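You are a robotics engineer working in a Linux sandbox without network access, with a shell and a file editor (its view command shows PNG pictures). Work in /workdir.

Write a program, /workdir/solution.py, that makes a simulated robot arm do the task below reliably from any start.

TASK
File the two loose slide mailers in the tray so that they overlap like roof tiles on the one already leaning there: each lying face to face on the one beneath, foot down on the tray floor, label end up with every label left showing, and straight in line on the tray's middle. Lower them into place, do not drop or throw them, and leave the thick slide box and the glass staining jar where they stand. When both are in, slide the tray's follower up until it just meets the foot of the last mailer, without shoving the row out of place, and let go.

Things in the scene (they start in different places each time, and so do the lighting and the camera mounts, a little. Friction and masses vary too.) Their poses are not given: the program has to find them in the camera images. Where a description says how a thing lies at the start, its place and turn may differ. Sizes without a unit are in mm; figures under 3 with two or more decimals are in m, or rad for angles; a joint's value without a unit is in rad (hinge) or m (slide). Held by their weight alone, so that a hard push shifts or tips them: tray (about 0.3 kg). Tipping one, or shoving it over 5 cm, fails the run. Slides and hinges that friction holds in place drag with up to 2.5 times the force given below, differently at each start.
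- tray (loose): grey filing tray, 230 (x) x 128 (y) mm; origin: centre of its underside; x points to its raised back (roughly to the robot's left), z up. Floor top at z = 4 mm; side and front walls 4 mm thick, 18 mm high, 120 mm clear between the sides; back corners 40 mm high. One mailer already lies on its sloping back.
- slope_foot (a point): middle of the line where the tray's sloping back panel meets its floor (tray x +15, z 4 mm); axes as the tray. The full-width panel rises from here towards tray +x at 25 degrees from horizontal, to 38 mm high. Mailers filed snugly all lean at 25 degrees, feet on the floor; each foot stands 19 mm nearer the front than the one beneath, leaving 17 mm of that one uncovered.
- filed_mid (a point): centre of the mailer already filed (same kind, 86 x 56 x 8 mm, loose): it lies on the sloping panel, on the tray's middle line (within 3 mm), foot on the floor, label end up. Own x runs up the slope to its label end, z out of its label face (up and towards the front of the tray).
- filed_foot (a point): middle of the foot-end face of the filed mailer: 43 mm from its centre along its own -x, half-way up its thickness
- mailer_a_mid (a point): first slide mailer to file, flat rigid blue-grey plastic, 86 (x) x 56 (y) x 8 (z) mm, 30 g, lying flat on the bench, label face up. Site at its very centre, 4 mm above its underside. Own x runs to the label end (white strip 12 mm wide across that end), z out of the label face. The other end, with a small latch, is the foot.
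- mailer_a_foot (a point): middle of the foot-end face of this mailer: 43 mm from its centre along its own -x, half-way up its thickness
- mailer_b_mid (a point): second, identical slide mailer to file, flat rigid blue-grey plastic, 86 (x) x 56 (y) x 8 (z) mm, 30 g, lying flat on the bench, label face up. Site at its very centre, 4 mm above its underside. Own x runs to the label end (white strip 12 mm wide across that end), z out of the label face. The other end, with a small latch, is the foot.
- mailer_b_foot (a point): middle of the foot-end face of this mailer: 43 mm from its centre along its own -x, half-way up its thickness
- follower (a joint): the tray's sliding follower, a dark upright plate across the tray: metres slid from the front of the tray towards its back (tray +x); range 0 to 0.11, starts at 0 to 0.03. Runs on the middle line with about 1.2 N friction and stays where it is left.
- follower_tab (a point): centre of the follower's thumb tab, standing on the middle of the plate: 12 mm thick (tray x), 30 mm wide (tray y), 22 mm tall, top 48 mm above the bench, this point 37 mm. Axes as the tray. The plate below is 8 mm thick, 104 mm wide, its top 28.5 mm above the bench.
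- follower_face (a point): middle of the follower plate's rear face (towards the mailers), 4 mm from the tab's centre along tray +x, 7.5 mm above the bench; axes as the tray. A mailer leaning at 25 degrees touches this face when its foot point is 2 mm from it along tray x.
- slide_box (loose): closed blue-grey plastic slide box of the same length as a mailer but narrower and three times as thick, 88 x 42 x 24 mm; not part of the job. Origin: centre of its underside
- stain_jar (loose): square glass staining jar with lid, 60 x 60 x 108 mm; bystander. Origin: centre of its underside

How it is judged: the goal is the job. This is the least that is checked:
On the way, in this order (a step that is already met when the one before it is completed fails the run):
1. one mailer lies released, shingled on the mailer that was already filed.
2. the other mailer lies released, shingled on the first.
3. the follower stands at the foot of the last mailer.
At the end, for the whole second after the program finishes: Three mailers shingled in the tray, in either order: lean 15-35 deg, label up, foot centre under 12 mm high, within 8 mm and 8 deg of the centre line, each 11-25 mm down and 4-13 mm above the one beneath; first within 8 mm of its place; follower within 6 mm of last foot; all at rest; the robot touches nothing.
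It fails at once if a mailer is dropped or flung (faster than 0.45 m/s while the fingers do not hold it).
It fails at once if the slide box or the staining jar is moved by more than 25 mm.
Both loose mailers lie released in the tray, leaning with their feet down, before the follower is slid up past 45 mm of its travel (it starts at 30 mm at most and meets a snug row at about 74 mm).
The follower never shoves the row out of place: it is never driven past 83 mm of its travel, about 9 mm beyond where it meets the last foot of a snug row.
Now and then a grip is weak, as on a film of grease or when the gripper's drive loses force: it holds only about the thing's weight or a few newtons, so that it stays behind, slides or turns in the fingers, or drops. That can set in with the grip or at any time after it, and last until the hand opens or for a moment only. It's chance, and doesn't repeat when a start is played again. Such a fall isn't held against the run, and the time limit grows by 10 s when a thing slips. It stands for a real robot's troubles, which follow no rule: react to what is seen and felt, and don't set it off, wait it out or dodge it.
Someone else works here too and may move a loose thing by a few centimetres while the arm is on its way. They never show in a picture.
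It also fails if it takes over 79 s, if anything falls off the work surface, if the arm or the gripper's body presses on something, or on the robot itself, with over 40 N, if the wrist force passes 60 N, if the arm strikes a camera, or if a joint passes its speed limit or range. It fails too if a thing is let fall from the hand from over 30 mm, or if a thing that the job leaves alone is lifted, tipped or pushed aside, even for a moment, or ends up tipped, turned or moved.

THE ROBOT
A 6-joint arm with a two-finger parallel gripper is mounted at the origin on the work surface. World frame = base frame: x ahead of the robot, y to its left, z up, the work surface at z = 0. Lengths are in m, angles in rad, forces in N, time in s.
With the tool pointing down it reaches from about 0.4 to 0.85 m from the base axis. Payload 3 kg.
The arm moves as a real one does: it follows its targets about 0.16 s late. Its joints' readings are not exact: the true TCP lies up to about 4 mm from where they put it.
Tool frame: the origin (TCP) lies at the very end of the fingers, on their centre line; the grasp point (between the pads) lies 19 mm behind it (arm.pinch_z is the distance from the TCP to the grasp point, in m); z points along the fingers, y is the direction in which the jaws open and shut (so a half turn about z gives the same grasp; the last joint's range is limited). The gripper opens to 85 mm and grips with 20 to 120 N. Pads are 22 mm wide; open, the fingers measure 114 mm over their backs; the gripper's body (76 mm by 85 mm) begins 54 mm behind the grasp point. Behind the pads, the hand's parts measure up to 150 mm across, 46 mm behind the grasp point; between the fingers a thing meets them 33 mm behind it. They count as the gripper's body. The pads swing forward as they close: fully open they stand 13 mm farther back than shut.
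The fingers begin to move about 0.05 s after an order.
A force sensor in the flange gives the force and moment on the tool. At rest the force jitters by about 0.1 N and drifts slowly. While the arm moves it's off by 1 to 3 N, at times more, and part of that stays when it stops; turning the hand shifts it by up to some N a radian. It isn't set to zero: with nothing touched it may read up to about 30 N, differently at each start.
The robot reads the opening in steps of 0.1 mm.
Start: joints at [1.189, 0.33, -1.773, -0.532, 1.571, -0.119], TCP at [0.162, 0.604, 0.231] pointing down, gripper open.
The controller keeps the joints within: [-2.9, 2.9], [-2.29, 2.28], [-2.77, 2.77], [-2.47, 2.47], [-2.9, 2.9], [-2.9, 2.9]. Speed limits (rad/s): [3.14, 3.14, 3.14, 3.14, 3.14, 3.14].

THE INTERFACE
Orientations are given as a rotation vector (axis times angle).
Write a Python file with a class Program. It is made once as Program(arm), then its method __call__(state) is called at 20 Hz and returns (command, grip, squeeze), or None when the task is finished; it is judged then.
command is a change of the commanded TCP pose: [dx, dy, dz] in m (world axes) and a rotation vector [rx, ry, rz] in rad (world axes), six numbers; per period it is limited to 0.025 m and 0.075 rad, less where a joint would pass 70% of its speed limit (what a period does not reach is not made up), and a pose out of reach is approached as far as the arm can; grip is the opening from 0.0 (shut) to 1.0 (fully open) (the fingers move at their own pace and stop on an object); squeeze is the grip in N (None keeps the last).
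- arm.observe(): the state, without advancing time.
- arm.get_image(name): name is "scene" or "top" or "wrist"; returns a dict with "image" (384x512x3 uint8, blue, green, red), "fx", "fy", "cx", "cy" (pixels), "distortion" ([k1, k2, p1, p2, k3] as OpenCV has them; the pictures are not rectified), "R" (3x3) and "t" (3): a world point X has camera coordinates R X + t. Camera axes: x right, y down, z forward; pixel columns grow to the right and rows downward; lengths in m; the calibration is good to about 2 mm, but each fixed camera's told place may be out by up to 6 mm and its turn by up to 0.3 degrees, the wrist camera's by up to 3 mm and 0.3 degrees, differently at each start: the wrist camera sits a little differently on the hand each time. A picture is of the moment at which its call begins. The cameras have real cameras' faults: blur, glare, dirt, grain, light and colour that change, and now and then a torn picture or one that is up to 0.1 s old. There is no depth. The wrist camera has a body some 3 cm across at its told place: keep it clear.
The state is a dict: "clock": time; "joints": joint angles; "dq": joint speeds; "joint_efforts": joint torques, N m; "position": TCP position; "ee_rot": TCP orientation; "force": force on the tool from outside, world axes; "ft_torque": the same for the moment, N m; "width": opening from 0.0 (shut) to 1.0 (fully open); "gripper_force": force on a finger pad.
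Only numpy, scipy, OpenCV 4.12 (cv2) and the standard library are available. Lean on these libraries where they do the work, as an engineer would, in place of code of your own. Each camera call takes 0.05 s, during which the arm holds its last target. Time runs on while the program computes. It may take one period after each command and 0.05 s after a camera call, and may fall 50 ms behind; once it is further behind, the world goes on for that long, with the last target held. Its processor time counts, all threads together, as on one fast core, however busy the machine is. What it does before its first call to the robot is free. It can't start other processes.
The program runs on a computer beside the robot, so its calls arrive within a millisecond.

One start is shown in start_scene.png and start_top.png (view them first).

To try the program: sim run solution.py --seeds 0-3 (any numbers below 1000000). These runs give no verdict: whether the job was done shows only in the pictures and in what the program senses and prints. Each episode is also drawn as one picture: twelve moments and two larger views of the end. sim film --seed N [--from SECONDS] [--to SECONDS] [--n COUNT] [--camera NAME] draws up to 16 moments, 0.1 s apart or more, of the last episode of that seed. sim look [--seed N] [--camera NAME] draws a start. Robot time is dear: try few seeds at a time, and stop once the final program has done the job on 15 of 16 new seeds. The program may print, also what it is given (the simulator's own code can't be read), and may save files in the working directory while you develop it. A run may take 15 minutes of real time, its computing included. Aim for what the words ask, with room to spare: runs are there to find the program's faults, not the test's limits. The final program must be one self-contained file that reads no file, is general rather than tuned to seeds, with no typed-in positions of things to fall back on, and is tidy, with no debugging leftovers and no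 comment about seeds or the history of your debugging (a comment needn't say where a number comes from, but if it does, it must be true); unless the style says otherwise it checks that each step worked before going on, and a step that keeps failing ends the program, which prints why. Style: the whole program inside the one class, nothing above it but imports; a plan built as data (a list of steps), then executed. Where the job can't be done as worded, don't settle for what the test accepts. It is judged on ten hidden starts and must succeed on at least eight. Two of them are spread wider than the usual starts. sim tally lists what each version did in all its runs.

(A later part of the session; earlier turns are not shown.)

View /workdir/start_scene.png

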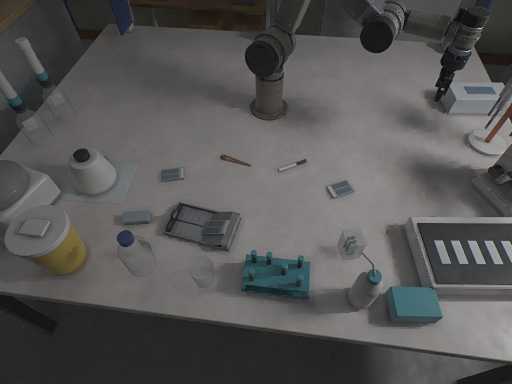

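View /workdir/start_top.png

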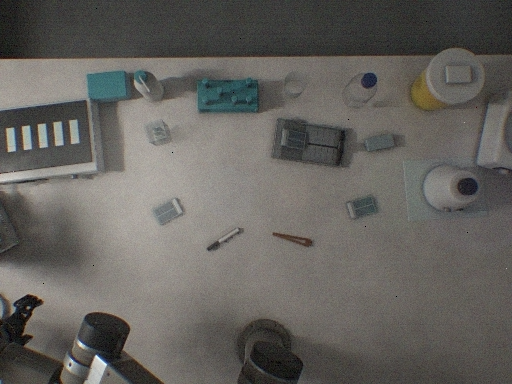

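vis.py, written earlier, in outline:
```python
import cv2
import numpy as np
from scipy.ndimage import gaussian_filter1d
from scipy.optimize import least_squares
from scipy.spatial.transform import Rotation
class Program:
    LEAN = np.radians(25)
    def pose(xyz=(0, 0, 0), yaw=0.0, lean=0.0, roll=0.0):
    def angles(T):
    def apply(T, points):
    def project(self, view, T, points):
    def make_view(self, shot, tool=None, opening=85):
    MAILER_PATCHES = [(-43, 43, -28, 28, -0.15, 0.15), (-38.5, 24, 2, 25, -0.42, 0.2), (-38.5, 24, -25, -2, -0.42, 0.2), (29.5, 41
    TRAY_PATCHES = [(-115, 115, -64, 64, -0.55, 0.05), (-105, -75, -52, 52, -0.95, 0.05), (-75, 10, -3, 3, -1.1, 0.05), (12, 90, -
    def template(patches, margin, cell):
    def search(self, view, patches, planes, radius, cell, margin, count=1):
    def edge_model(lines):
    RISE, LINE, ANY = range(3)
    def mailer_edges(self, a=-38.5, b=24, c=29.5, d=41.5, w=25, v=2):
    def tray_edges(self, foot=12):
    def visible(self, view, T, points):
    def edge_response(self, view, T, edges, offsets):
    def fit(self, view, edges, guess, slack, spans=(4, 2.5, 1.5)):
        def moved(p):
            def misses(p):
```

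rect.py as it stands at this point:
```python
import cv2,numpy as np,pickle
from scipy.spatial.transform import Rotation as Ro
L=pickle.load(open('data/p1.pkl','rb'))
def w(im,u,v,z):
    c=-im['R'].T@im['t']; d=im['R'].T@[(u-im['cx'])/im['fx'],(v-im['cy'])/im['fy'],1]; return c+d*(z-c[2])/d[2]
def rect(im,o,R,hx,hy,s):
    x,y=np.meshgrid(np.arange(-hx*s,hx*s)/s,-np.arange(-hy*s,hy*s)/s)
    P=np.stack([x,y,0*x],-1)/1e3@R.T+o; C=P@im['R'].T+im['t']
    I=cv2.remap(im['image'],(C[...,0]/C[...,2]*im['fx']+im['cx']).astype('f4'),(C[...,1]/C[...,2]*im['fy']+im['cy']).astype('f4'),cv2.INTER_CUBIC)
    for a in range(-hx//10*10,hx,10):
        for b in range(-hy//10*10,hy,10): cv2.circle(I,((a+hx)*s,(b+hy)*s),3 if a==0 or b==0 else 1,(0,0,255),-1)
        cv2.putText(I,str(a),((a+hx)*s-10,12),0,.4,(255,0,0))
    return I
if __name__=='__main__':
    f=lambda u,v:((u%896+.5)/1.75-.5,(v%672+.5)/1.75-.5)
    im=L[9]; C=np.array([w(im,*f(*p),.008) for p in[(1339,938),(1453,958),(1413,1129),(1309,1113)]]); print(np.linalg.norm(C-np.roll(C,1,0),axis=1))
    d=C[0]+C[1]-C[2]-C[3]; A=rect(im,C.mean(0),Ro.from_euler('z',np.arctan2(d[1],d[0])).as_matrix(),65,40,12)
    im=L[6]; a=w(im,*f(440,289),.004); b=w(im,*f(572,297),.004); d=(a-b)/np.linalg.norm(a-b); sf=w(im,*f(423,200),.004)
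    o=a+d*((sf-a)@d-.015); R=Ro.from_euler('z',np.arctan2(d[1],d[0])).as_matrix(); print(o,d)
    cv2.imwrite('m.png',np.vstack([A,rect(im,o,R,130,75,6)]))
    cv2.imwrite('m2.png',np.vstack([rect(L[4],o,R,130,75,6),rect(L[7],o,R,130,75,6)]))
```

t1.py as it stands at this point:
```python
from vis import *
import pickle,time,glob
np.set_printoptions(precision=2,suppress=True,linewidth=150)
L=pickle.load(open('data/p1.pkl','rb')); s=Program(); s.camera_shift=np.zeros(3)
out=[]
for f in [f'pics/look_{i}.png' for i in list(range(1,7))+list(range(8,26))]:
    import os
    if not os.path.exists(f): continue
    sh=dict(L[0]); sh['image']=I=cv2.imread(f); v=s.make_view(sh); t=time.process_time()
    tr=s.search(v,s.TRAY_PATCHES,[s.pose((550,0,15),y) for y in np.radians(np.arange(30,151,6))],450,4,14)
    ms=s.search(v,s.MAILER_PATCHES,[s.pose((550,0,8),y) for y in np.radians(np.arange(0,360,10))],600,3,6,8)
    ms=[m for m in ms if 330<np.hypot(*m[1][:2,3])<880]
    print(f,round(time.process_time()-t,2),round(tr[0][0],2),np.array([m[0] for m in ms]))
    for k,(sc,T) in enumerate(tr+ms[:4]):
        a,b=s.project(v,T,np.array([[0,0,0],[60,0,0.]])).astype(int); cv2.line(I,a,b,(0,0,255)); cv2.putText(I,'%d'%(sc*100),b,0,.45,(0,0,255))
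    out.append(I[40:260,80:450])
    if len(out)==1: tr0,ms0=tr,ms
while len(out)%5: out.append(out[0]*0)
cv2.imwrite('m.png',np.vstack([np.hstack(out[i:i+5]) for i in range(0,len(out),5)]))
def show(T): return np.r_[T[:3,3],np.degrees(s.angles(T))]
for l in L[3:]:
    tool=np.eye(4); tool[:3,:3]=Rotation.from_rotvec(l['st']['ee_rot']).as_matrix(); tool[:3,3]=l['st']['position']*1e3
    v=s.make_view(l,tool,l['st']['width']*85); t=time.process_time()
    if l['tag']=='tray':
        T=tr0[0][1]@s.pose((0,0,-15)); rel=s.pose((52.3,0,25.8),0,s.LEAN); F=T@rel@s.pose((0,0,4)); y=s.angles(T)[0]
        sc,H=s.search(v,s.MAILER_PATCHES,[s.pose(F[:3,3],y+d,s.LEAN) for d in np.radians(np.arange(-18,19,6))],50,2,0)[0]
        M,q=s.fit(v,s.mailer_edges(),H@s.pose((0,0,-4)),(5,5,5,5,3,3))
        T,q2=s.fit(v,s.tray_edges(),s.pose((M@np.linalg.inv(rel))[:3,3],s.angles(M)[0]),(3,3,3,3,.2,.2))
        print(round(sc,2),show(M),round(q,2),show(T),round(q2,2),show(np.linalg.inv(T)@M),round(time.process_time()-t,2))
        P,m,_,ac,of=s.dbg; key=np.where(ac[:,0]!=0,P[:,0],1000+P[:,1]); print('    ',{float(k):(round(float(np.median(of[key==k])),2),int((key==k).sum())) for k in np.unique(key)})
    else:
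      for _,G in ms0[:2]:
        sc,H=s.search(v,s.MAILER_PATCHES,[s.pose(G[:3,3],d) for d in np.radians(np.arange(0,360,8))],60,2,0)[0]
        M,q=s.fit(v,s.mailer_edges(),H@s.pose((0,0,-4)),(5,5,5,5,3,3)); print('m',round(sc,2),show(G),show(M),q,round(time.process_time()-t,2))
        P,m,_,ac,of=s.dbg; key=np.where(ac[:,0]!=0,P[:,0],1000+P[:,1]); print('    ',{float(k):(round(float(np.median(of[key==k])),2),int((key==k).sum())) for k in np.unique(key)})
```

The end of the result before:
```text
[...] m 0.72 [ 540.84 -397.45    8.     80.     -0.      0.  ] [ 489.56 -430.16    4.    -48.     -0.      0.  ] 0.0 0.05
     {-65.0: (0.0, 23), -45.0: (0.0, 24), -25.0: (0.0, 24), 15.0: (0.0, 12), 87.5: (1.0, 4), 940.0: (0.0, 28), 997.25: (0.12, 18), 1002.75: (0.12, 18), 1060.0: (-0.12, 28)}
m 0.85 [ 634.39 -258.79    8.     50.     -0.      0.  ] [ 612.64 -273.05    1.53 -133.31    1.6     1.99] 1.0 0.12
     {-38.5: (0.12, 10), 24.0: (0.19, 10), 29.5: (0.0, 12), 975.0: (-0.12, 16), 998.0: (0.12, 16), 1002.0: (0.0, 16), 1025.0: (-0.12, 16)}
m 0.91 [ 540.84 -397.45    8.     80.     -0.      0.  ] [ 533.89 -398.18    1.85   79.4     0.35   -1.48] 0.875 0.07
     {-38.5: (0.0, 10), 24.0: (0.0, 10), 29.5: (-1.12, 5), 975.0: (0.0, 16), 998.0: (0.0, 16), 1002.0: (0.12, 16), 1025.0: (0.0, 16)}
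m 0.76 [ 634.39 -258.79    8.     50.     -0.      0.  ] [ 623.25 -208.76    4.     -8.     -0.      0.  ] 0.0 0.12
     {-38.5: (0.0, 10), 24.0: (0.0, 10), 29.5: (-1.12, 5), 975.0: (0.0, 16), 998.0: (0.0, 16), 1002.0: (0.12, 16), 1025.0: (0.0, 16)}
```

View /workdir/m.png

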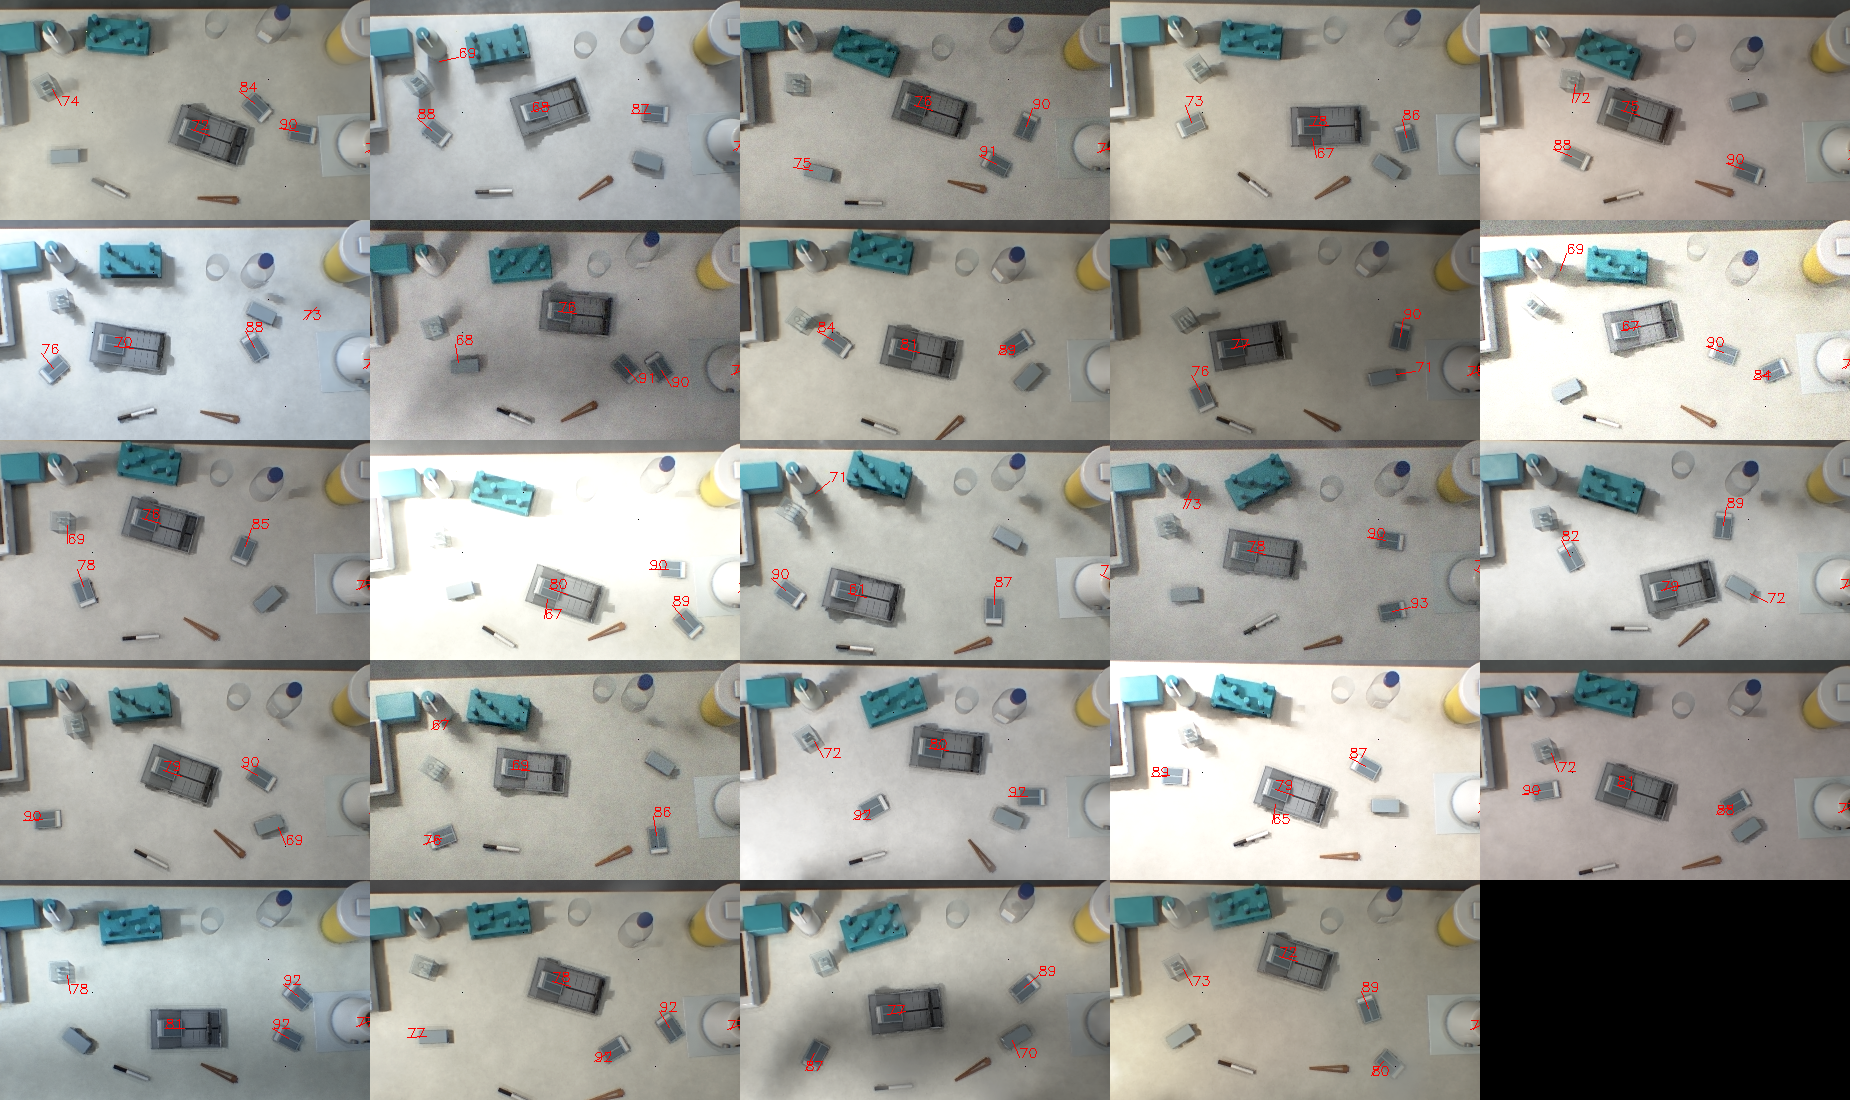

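```bash
cd /workdir; cat > t2.py <<'E'
from vis import *
import pickle,time,glob
from rect import rect
np.set_printoptions(precision=2,suppress=True,linewidth=170)
L=pickle.load(open('data/p1.pkl','rb')); s=Program(); s.camera_shift=np.zeros(3)
def show(T): return np.r_[T[:3,3],np.degrees(s.angles(T))]
G=[s.pose((543,-64,27.5),1.24,s.LEAN)]*3+[s.pose((540.5,-61,27.5),1.24,s.LEAN),s.pose((543,-60,27.5),1.24,s.LEAN),s.pose((612.6,-273,1.5),np.radians(-133.3)),s.pose((533.9,-398.2,1.8),np.radians(79.4))]
out=[]
for l,g in zip(L[3:],G):
    tool=np.eye(4); tool[:3,:3]=Rotation.from_rotvec(l['st']['ee_rot']).as_matrix(); tool[:3,3]=l['st']['position']*1e3
    v=s.make_view(l,tool,l['st']['width']*85)
    E=s.mailer_edges()
    for sl in ((5,5,5,5,3,3),(5,5,5,5,.01,.01)):
        M,q=s.fit(v,E[12:],g,sl); print(show(M),q)
    P,m,_,ac,of=s.dbg; key=np.where(ac[:,0]!=0,P[:,0],1000+P[:,1]); print('    ',{float(k):(round(float(np.median(of[key==k])),2),int((key==k).sum())) for k in np.unique(key)})
    o=np.arange(-8,16,.125); r=s.edge_response(v,M,E[:12],o).mean(0); print('   label',29.5+o[np.argmax(r*(o>-3))],29.5+o[np.argmin(r)])
    out.append(rect(l,(M@[0,0,4,1])[:3]/1e3,M[:3,:3],55,35,5))
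out.append(out[0]*0);out.append(out[0]*0)
cv2.imwrite('m.png',np.vstack([np.hstack(out[i:i+3]) for i in range(0,9,3)]))
for f in [f'pics/look_{i}.png' for i in list(range(1,7))+list(range(8,26))]:
    sh=dict(L[0]); sh['image']=I=cv2.imread(f); v=s.make_view(sh)
    ms=s.search(v,s.MAILER_PATCHES,[s.pose((550,0,8),y) for y in np.radians(np.arange(0,360,12))],600,3,6,16)
    ms=[m for m in ms if 330<np.hypot(*m[1][:2,3])<880]; r=[]; t=time.process_time()
    for sc,T in ms:
        a=s.search(v,s.MAILER_PATCHES,[s.pose(T[:3,3],y) for y in np.radians(np.arange(0,360,6))],16,2,-1)[0]
        r.append((sc,a[0]))
    r.sort(key=lambda a:-a[0]-a[1]); print(f,round(time.process_time()-t,2),*np.array(r[:5]))
E
python3 t2.py
```

View /workdir/m.png

```text
[542.52 -64.94  21.49  70.94  24.48   0.48] 1.0
[542.53 -64.89  22.08  71.02  25.     0.01] 1.0
     {-38.5: (0.12, 10), 24.0: (0.06, 10), 975.0: (0.0, 16), 998.0: (0.06, 16), 1002.0: (0.0, 16), 1025.0: (-0.12, 16)}
   label 31.125 42.375
[542.35 -63.44  22.2   71.06  23.47  -0.78] 1.0
[542.23 -63.62  23.09  71.04  25.     0.  ] 1.0
     {-38.5: (0.25, 10), 24.0: (0.12, 10), 975.0: (0.0, 16), 998.0: (0.12, 16), 1002.0: (0.0, 16), 1025.0: (-0.25, 16)}
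   label 30.75 42.125
[543.52 -64.28  21.35  71.19  23.99  -0.56] 1.0
[543.45 -64.35  21.92  71.19  25.    -0.06] 1.0
     {-38.5: (0.12, 10), 24.0: (0.12, 10), 975.0: (-0.06, 16), 998.0: (0.12, 16), 1002.0: (0.0, 16), 1025.0: (-0.12, 16)}
   label 30.75 44.625
[540.04 -60.66  23.71  71.22  24.7   -1.45] 1.0
[539.93 -60.51  23.26  71.12  25.    -0.03] 1.0
     {-38.5: (0.12, 10), 24.0: (0.06, 10), 975.0: (0.0, 16), 998.0: (0.12, 16), 1002.0: (0.0, 16), 1025.0: (-0.12, 16)}
   label 30.875 44.625
[543.28 -57.9   24.81  70.99  25.32  -1.43] 1.0
[543.24 -57.62  24.53  71.16  25.    -0.05] 1.0
     {-38.5: (0.06, 10), 24.0: (0.12, 10), 975.0: (0.0, 16), 998.0: (0.12, 16), 1002.0: (0.0, 16), 1025.0: (-0.19, 16)}
   label 31.125 43.75
[ 612.66 -273.09    1.72 -133.3     1.71    2.34] 1.0
[ 612.54 -272.98    1.27 -133.46    0.      0.  ] 1.0
     {-38.5: (0.25, 10), 24.0: (0.25, 10), 975.0: (-0.25, 16), 998.0: (0.06, 16), 1002.0: (0.12, 16), 1025.0: (-0.12, 16)}
   label 29.625 42.375
[ 533.87 -398.11    1.76   79.35    0.63   -1.18] 1.0
[ 533.78 -398.04    1.5    79.49    0.     -0.  ] 1.0
     {-38.5: (0.12, 10), 24.0: (0.25, 10), 975.0: (-0.06, 16), 998.0: (0.12, 16), 1002.0: (0.0, 16), 1025.0: (-0.12, 16)}
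   label 32.75 29.875
pics/look_1.png 0.36 [0.88 0.92] [0.85 0.91] [0.77 0.76] [0.73 0.78] [0.74 0.75]
pics/look_2.png 0.43 [0.88 0.91] [0.88 0.9 ] [0.7  0.79] [0.75 0.73] [0.67 0.81]
pics/look_3.png 0.36 [0.91 0.94] [0.9  0.91] [0.76 0.83] [0.74 0.77] [0.66 0.82]
pics/look_4.png 0.25 [0.87 0.9 ] [0.74 0.87] [0.68 0.83] [0.66 0.84] [0.75 0.73]
pics/look_5.png 0.33 [0.91 0.92] [0.88 0.92] [0.73 0.77] [0.73 0.72] [0.64 0.8 ]
pics/look_6.png 0.46 [0.87 0.95] [0.76 0.88] [0.73 0.8 ] [0.77 0.75] [0.7  0.82]
pics/look_8.png 0.36 [0.9  0.94] [0.91 0.92] [0.76 0.72] [0.68 0.8 ] [0.68 0.74]
pics/look_9.png 0.38 [0.9  0.91] [0.84 0.84] [0.76 0.75] [0.68 0.8 ] [0.7  0.77]
pics/look_10.png 0.38 [0.91 0.92] [0.76 0.88] [0.65 0.83] [0.75 0.73] [0.69 0.78]
pics/look_11.png 0.37 [0.89 0.91] [0.84 0.87] [0.75 0.73] [0.69 0.75] [0.62 0.8 ]
pics/look_12.png 0.39 [0.85 0.91] [0.79 0.86] [0.78 0.74] [0.68 0.78] [0.64 0.79]
pics/look_13.png 0.24 [0.9  0.92] [0.92 0.89] [0.76 0.77] [0.67 0.83] [0.62 0.81]
pics/look_14.png 0.41 [0.9  0.92] [0.87 0.89] [0.72 0.79] [0.75 0.75] [0.67 0.8 ]
pics/look_15.png 0.41 [0.91 0.91] [0.91 0.89] [0.76 0.77] [0.73 0.8 ] [0.61 0.82]
pics/look_16.png 0.26 [0.89 0.9 ] [0.8 0.8] [0.76 0.75] [0.7  0.76] [0.73 0.71]
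pics/look_17.png 0.34 [0.9  0.93] [0.9 0.9] [0.75 0.74] [0.68 0.8 ] [0.66 0.76]
pics/look_18.png 0.41 [0.86 0.86] [0.77 0.83] [0.75 0.74] [0.66 0.78] [0.67 0.76]
pics/look_19.png 0.36 [0.92 0.94] [0.91 0.93] [0.77 0.75] [0.67 0.8 ] [0.72 0.71]
pics/look_20.png 0.31 [0.88 0.95] [0.9  0.87] [0.76 0.75] [0.65 0.84] [0.66 0.8 ]
pics/look_21.png 0.29 [0.9  0.91] [0.88 0.9 ] [0.78 0.76] [0.68 0.8 ] [0.72 0.74]
pics/look_22.png 0.38 [0.93 0.94] [0.93 0.93] [0.78 0.78] [0.73 0.82] [0.69 0.85]
pics/look_23.png 0.4 [0.93 0.94] [0.92 0.93] [0.77 0.82] [0.78 0.76] [0.66 0.8 ]
pics/look_24.png 0.45 [0.88 0.93] [0.87 0.9 ] [0.7  0.78] [0.7  0.77] [0.67 0.77]
pics/look_25.png 0.3 [0.89 0.91] [0.81 0.78] [0.75 0.73] [0.68 0.79] [0.73 0.74]
```

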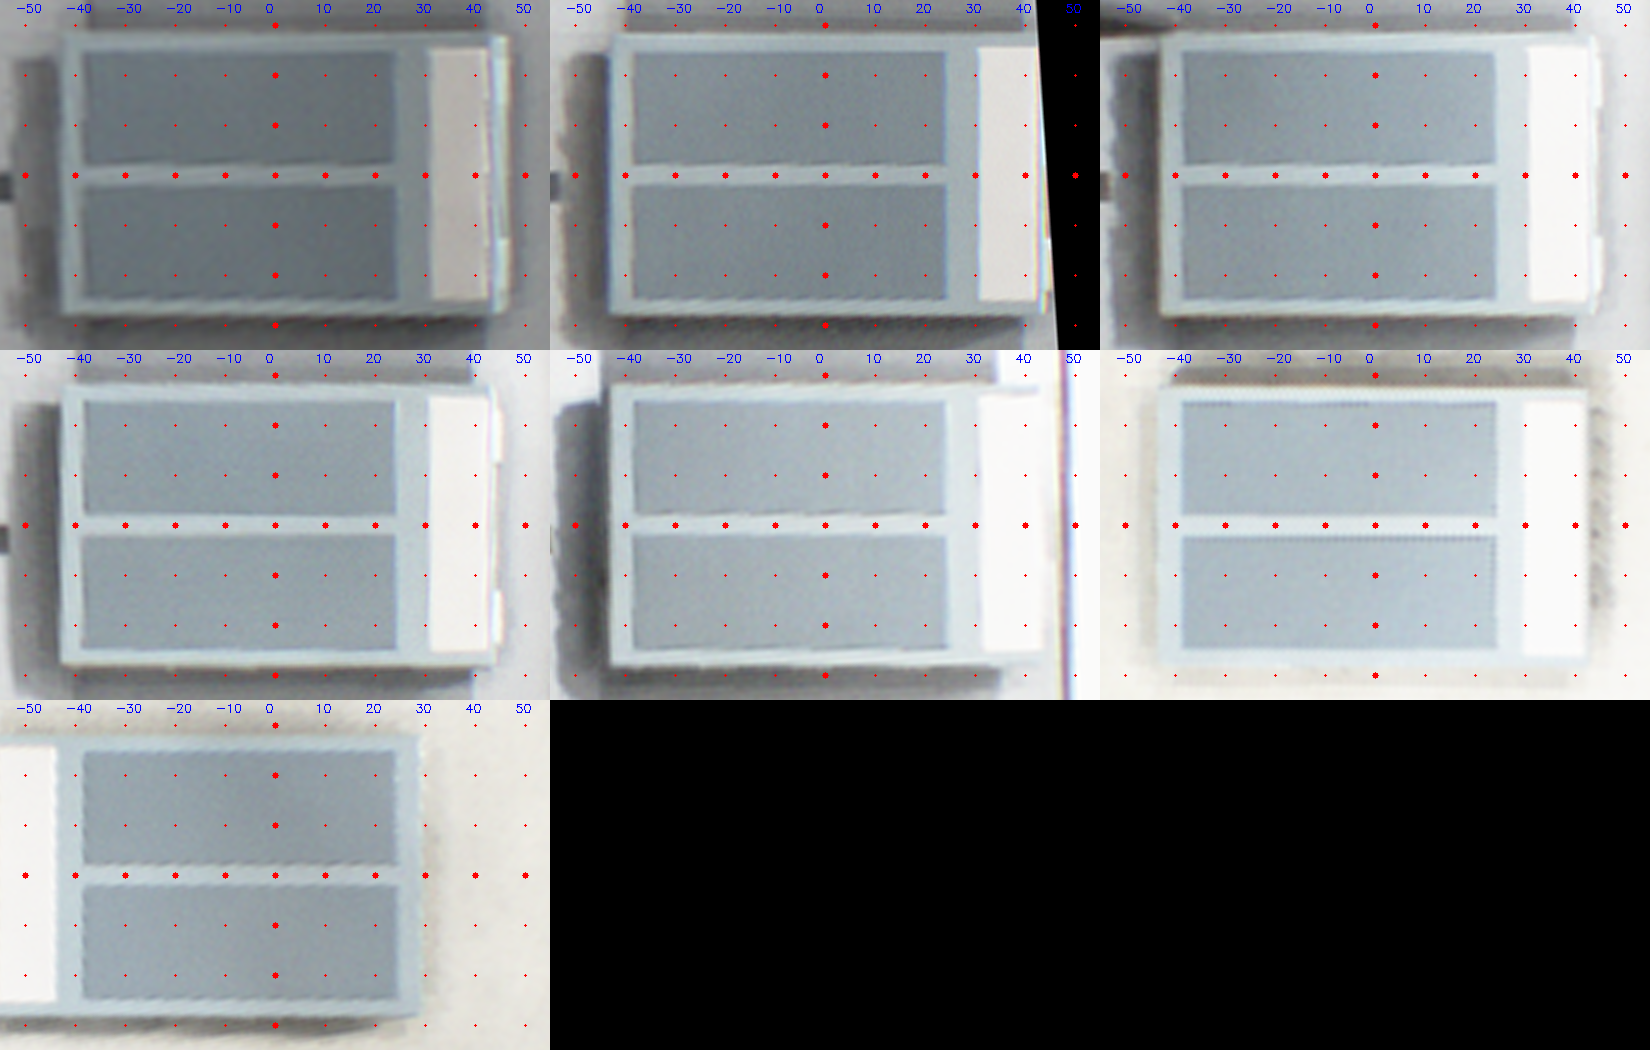

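```bash
cd /workdir; cat > t3.py <<'E'
from vis import *
import pickle
np.set_printoptions(precision=2,suppress=True,linewidth=170)
L=pickle.load(open('data/p1.pkl','rb')); s=Program(); s.camera_shift=np.zeros(3)
G=[s.pose((543,-64,23.5),1.24,s.LEAN)]*3+[s.pose((540.5,-61,23.5),1.24,s.LEAN),s.pose((543,-58,24.5),1.24,s.LEAN)]
GT=[(527.65,-113.94,2.86),(526.96,-114.29,1.47),(528.58,-114.76,2.29),(525.52,-111.47,1.27),(528.12,-110.59,1.57)]
obs=[];keys={}
for l,g,gt in zip(L[3:],G,GT):
    tool=np.eye(4); tool[:3,:3]=Rotation.from_rotvec(l['st']['ee_rot']).as_matrix(); tool[:3,3]=l['st']['position']*1e3
    v=s.make_view(l,tool,l['st']['width']*85)
    print('cam in tool',s.apply(np.linalg.inv(tool),v['eye']))
    for o,(E,g0,sl) in enumerate(((s.mailer_edges()[12:],g,(5,5,5,5,3,3)),(s.tray_edges(),s.pose(gt,1.243),(3,3,3,3,1,1)))):
        M,q=s.fit(v,E,g0,sl); P,m,tg,ac,of=s.dbg; al=np.cross(ac,[0,0,1])
        n=(s.project(v,M,P+al)-s.project(v,M,P))[:,::-1]*[1,-1]; n/=np.linalg.norm(n,axis=1)[:,None]
        k=[keys.setdefault((o,'x',p[0]) if a[0] else (o,'y',abs(p[1])),len(keys)) for p,a in zip(P,ac)]
        obs.append((l,tool,o,P,ac,tg,n,np.array(k)))
def f(p,ff):
    r=[]
    for l,tool,o,P,ac,tg,n,k in obs:
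        T=s.pose(np.array([542,-62,24])+p[6:9],1.24+p[9]/57,s.LEAN) if o==0 else s.pose(np.array([527,-112,0])+p[10:13],1.24+p[13]/57)
        R=Rotation.from_rotvec(p[3:6]/57.3).as_matrix()@l['R']; eye=-l['R'].T@l['t']*1e3+tool[:3,:3]@p[:3]
        C=(s.apply(T,P+ac*p[15:][k,None])-eye)@R.T; uv=C[:,:2]/C[:,2:]*[l['fx'],l['fy']]*(1+p[14]/100)+[l['cx'],l['cy']]
        r.append(((uv-tg)*n).sum(1)/.3)
    return np.r_[np.concatenate(r),p[15:]/3,p[3:6]/.2,p[14]/ff]
for ff in(.001,1):
    r=least_squares(f,np.zeros(15+len(keys)),loss='soft_l1',args=(ff,)); print(r.cost,r.x[:3],r.x[3:6],r.x[6:10],r.x[10:14],r.x[14]); print({(k[0],k[1],float(k[2])):round(float(r.x[15+i]),2) for k,i in keys.items()})
E
python3 t3.py
```

```text
cam in tool [  66.08  -12.79 -142.97]
cam in tool [  66.05  -12.76 -142.97]
cam in tool [  66.06  -12.84 -142.94]
cam in tool [  66.04  -12.66 -142.85]
cam in tool [  65.9   -12.87 -143.08]
160.77866801911398 [ 2.02 -0.55  1.49] [-0.14 -0.01 -0.87] [ 1.55  0.06  0.92 -0.78] [ 1.23  0.78 -0.59 -0.69] 4.154801972026166e-07
{(0, 'y', 25.0): -0.5, (0, 'y', 2.0): 0.1, (0, 'x', -38.5): -0.26, (0, 'x', 24.0): -0.56, (1, 'x', -25.0): -0.89, (1, 'x', -45.0): -0.88, (1, 'x', -65.0): -0.87, (1, 'y', 2.75): 0.14, (1, 'y', 60.0): 0.07, (1, 'x', 15.0): -0.96, (1, 'x', 87.5): 0.65}
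160.77661891155017 [ 2.02 -0.55  1.47] [-0.14 -0.01 -0.87] [ 1.55  0.05  0.92 -0.78] [ 1.22  0.77 -0.59 -0.69] 0.009871621060329227
{(0, 'y', 25.0): -0.5, (0, 'y', 2.0): 0.1, (0, 'x', -38.5): -0.26, (0, 'x', 24.0): -0.56, (1, 'x', -25.0): -0.88, (1, 'x', -45.0): -0.87, (1, 'x', -65.0): -0.87, (1, 'y', 2.75): 0.14, (1, 'y', 60.0): 0.07, (1, 'x', 15.0): -0.95, (1, 'x', 87.5): 0.66}
```

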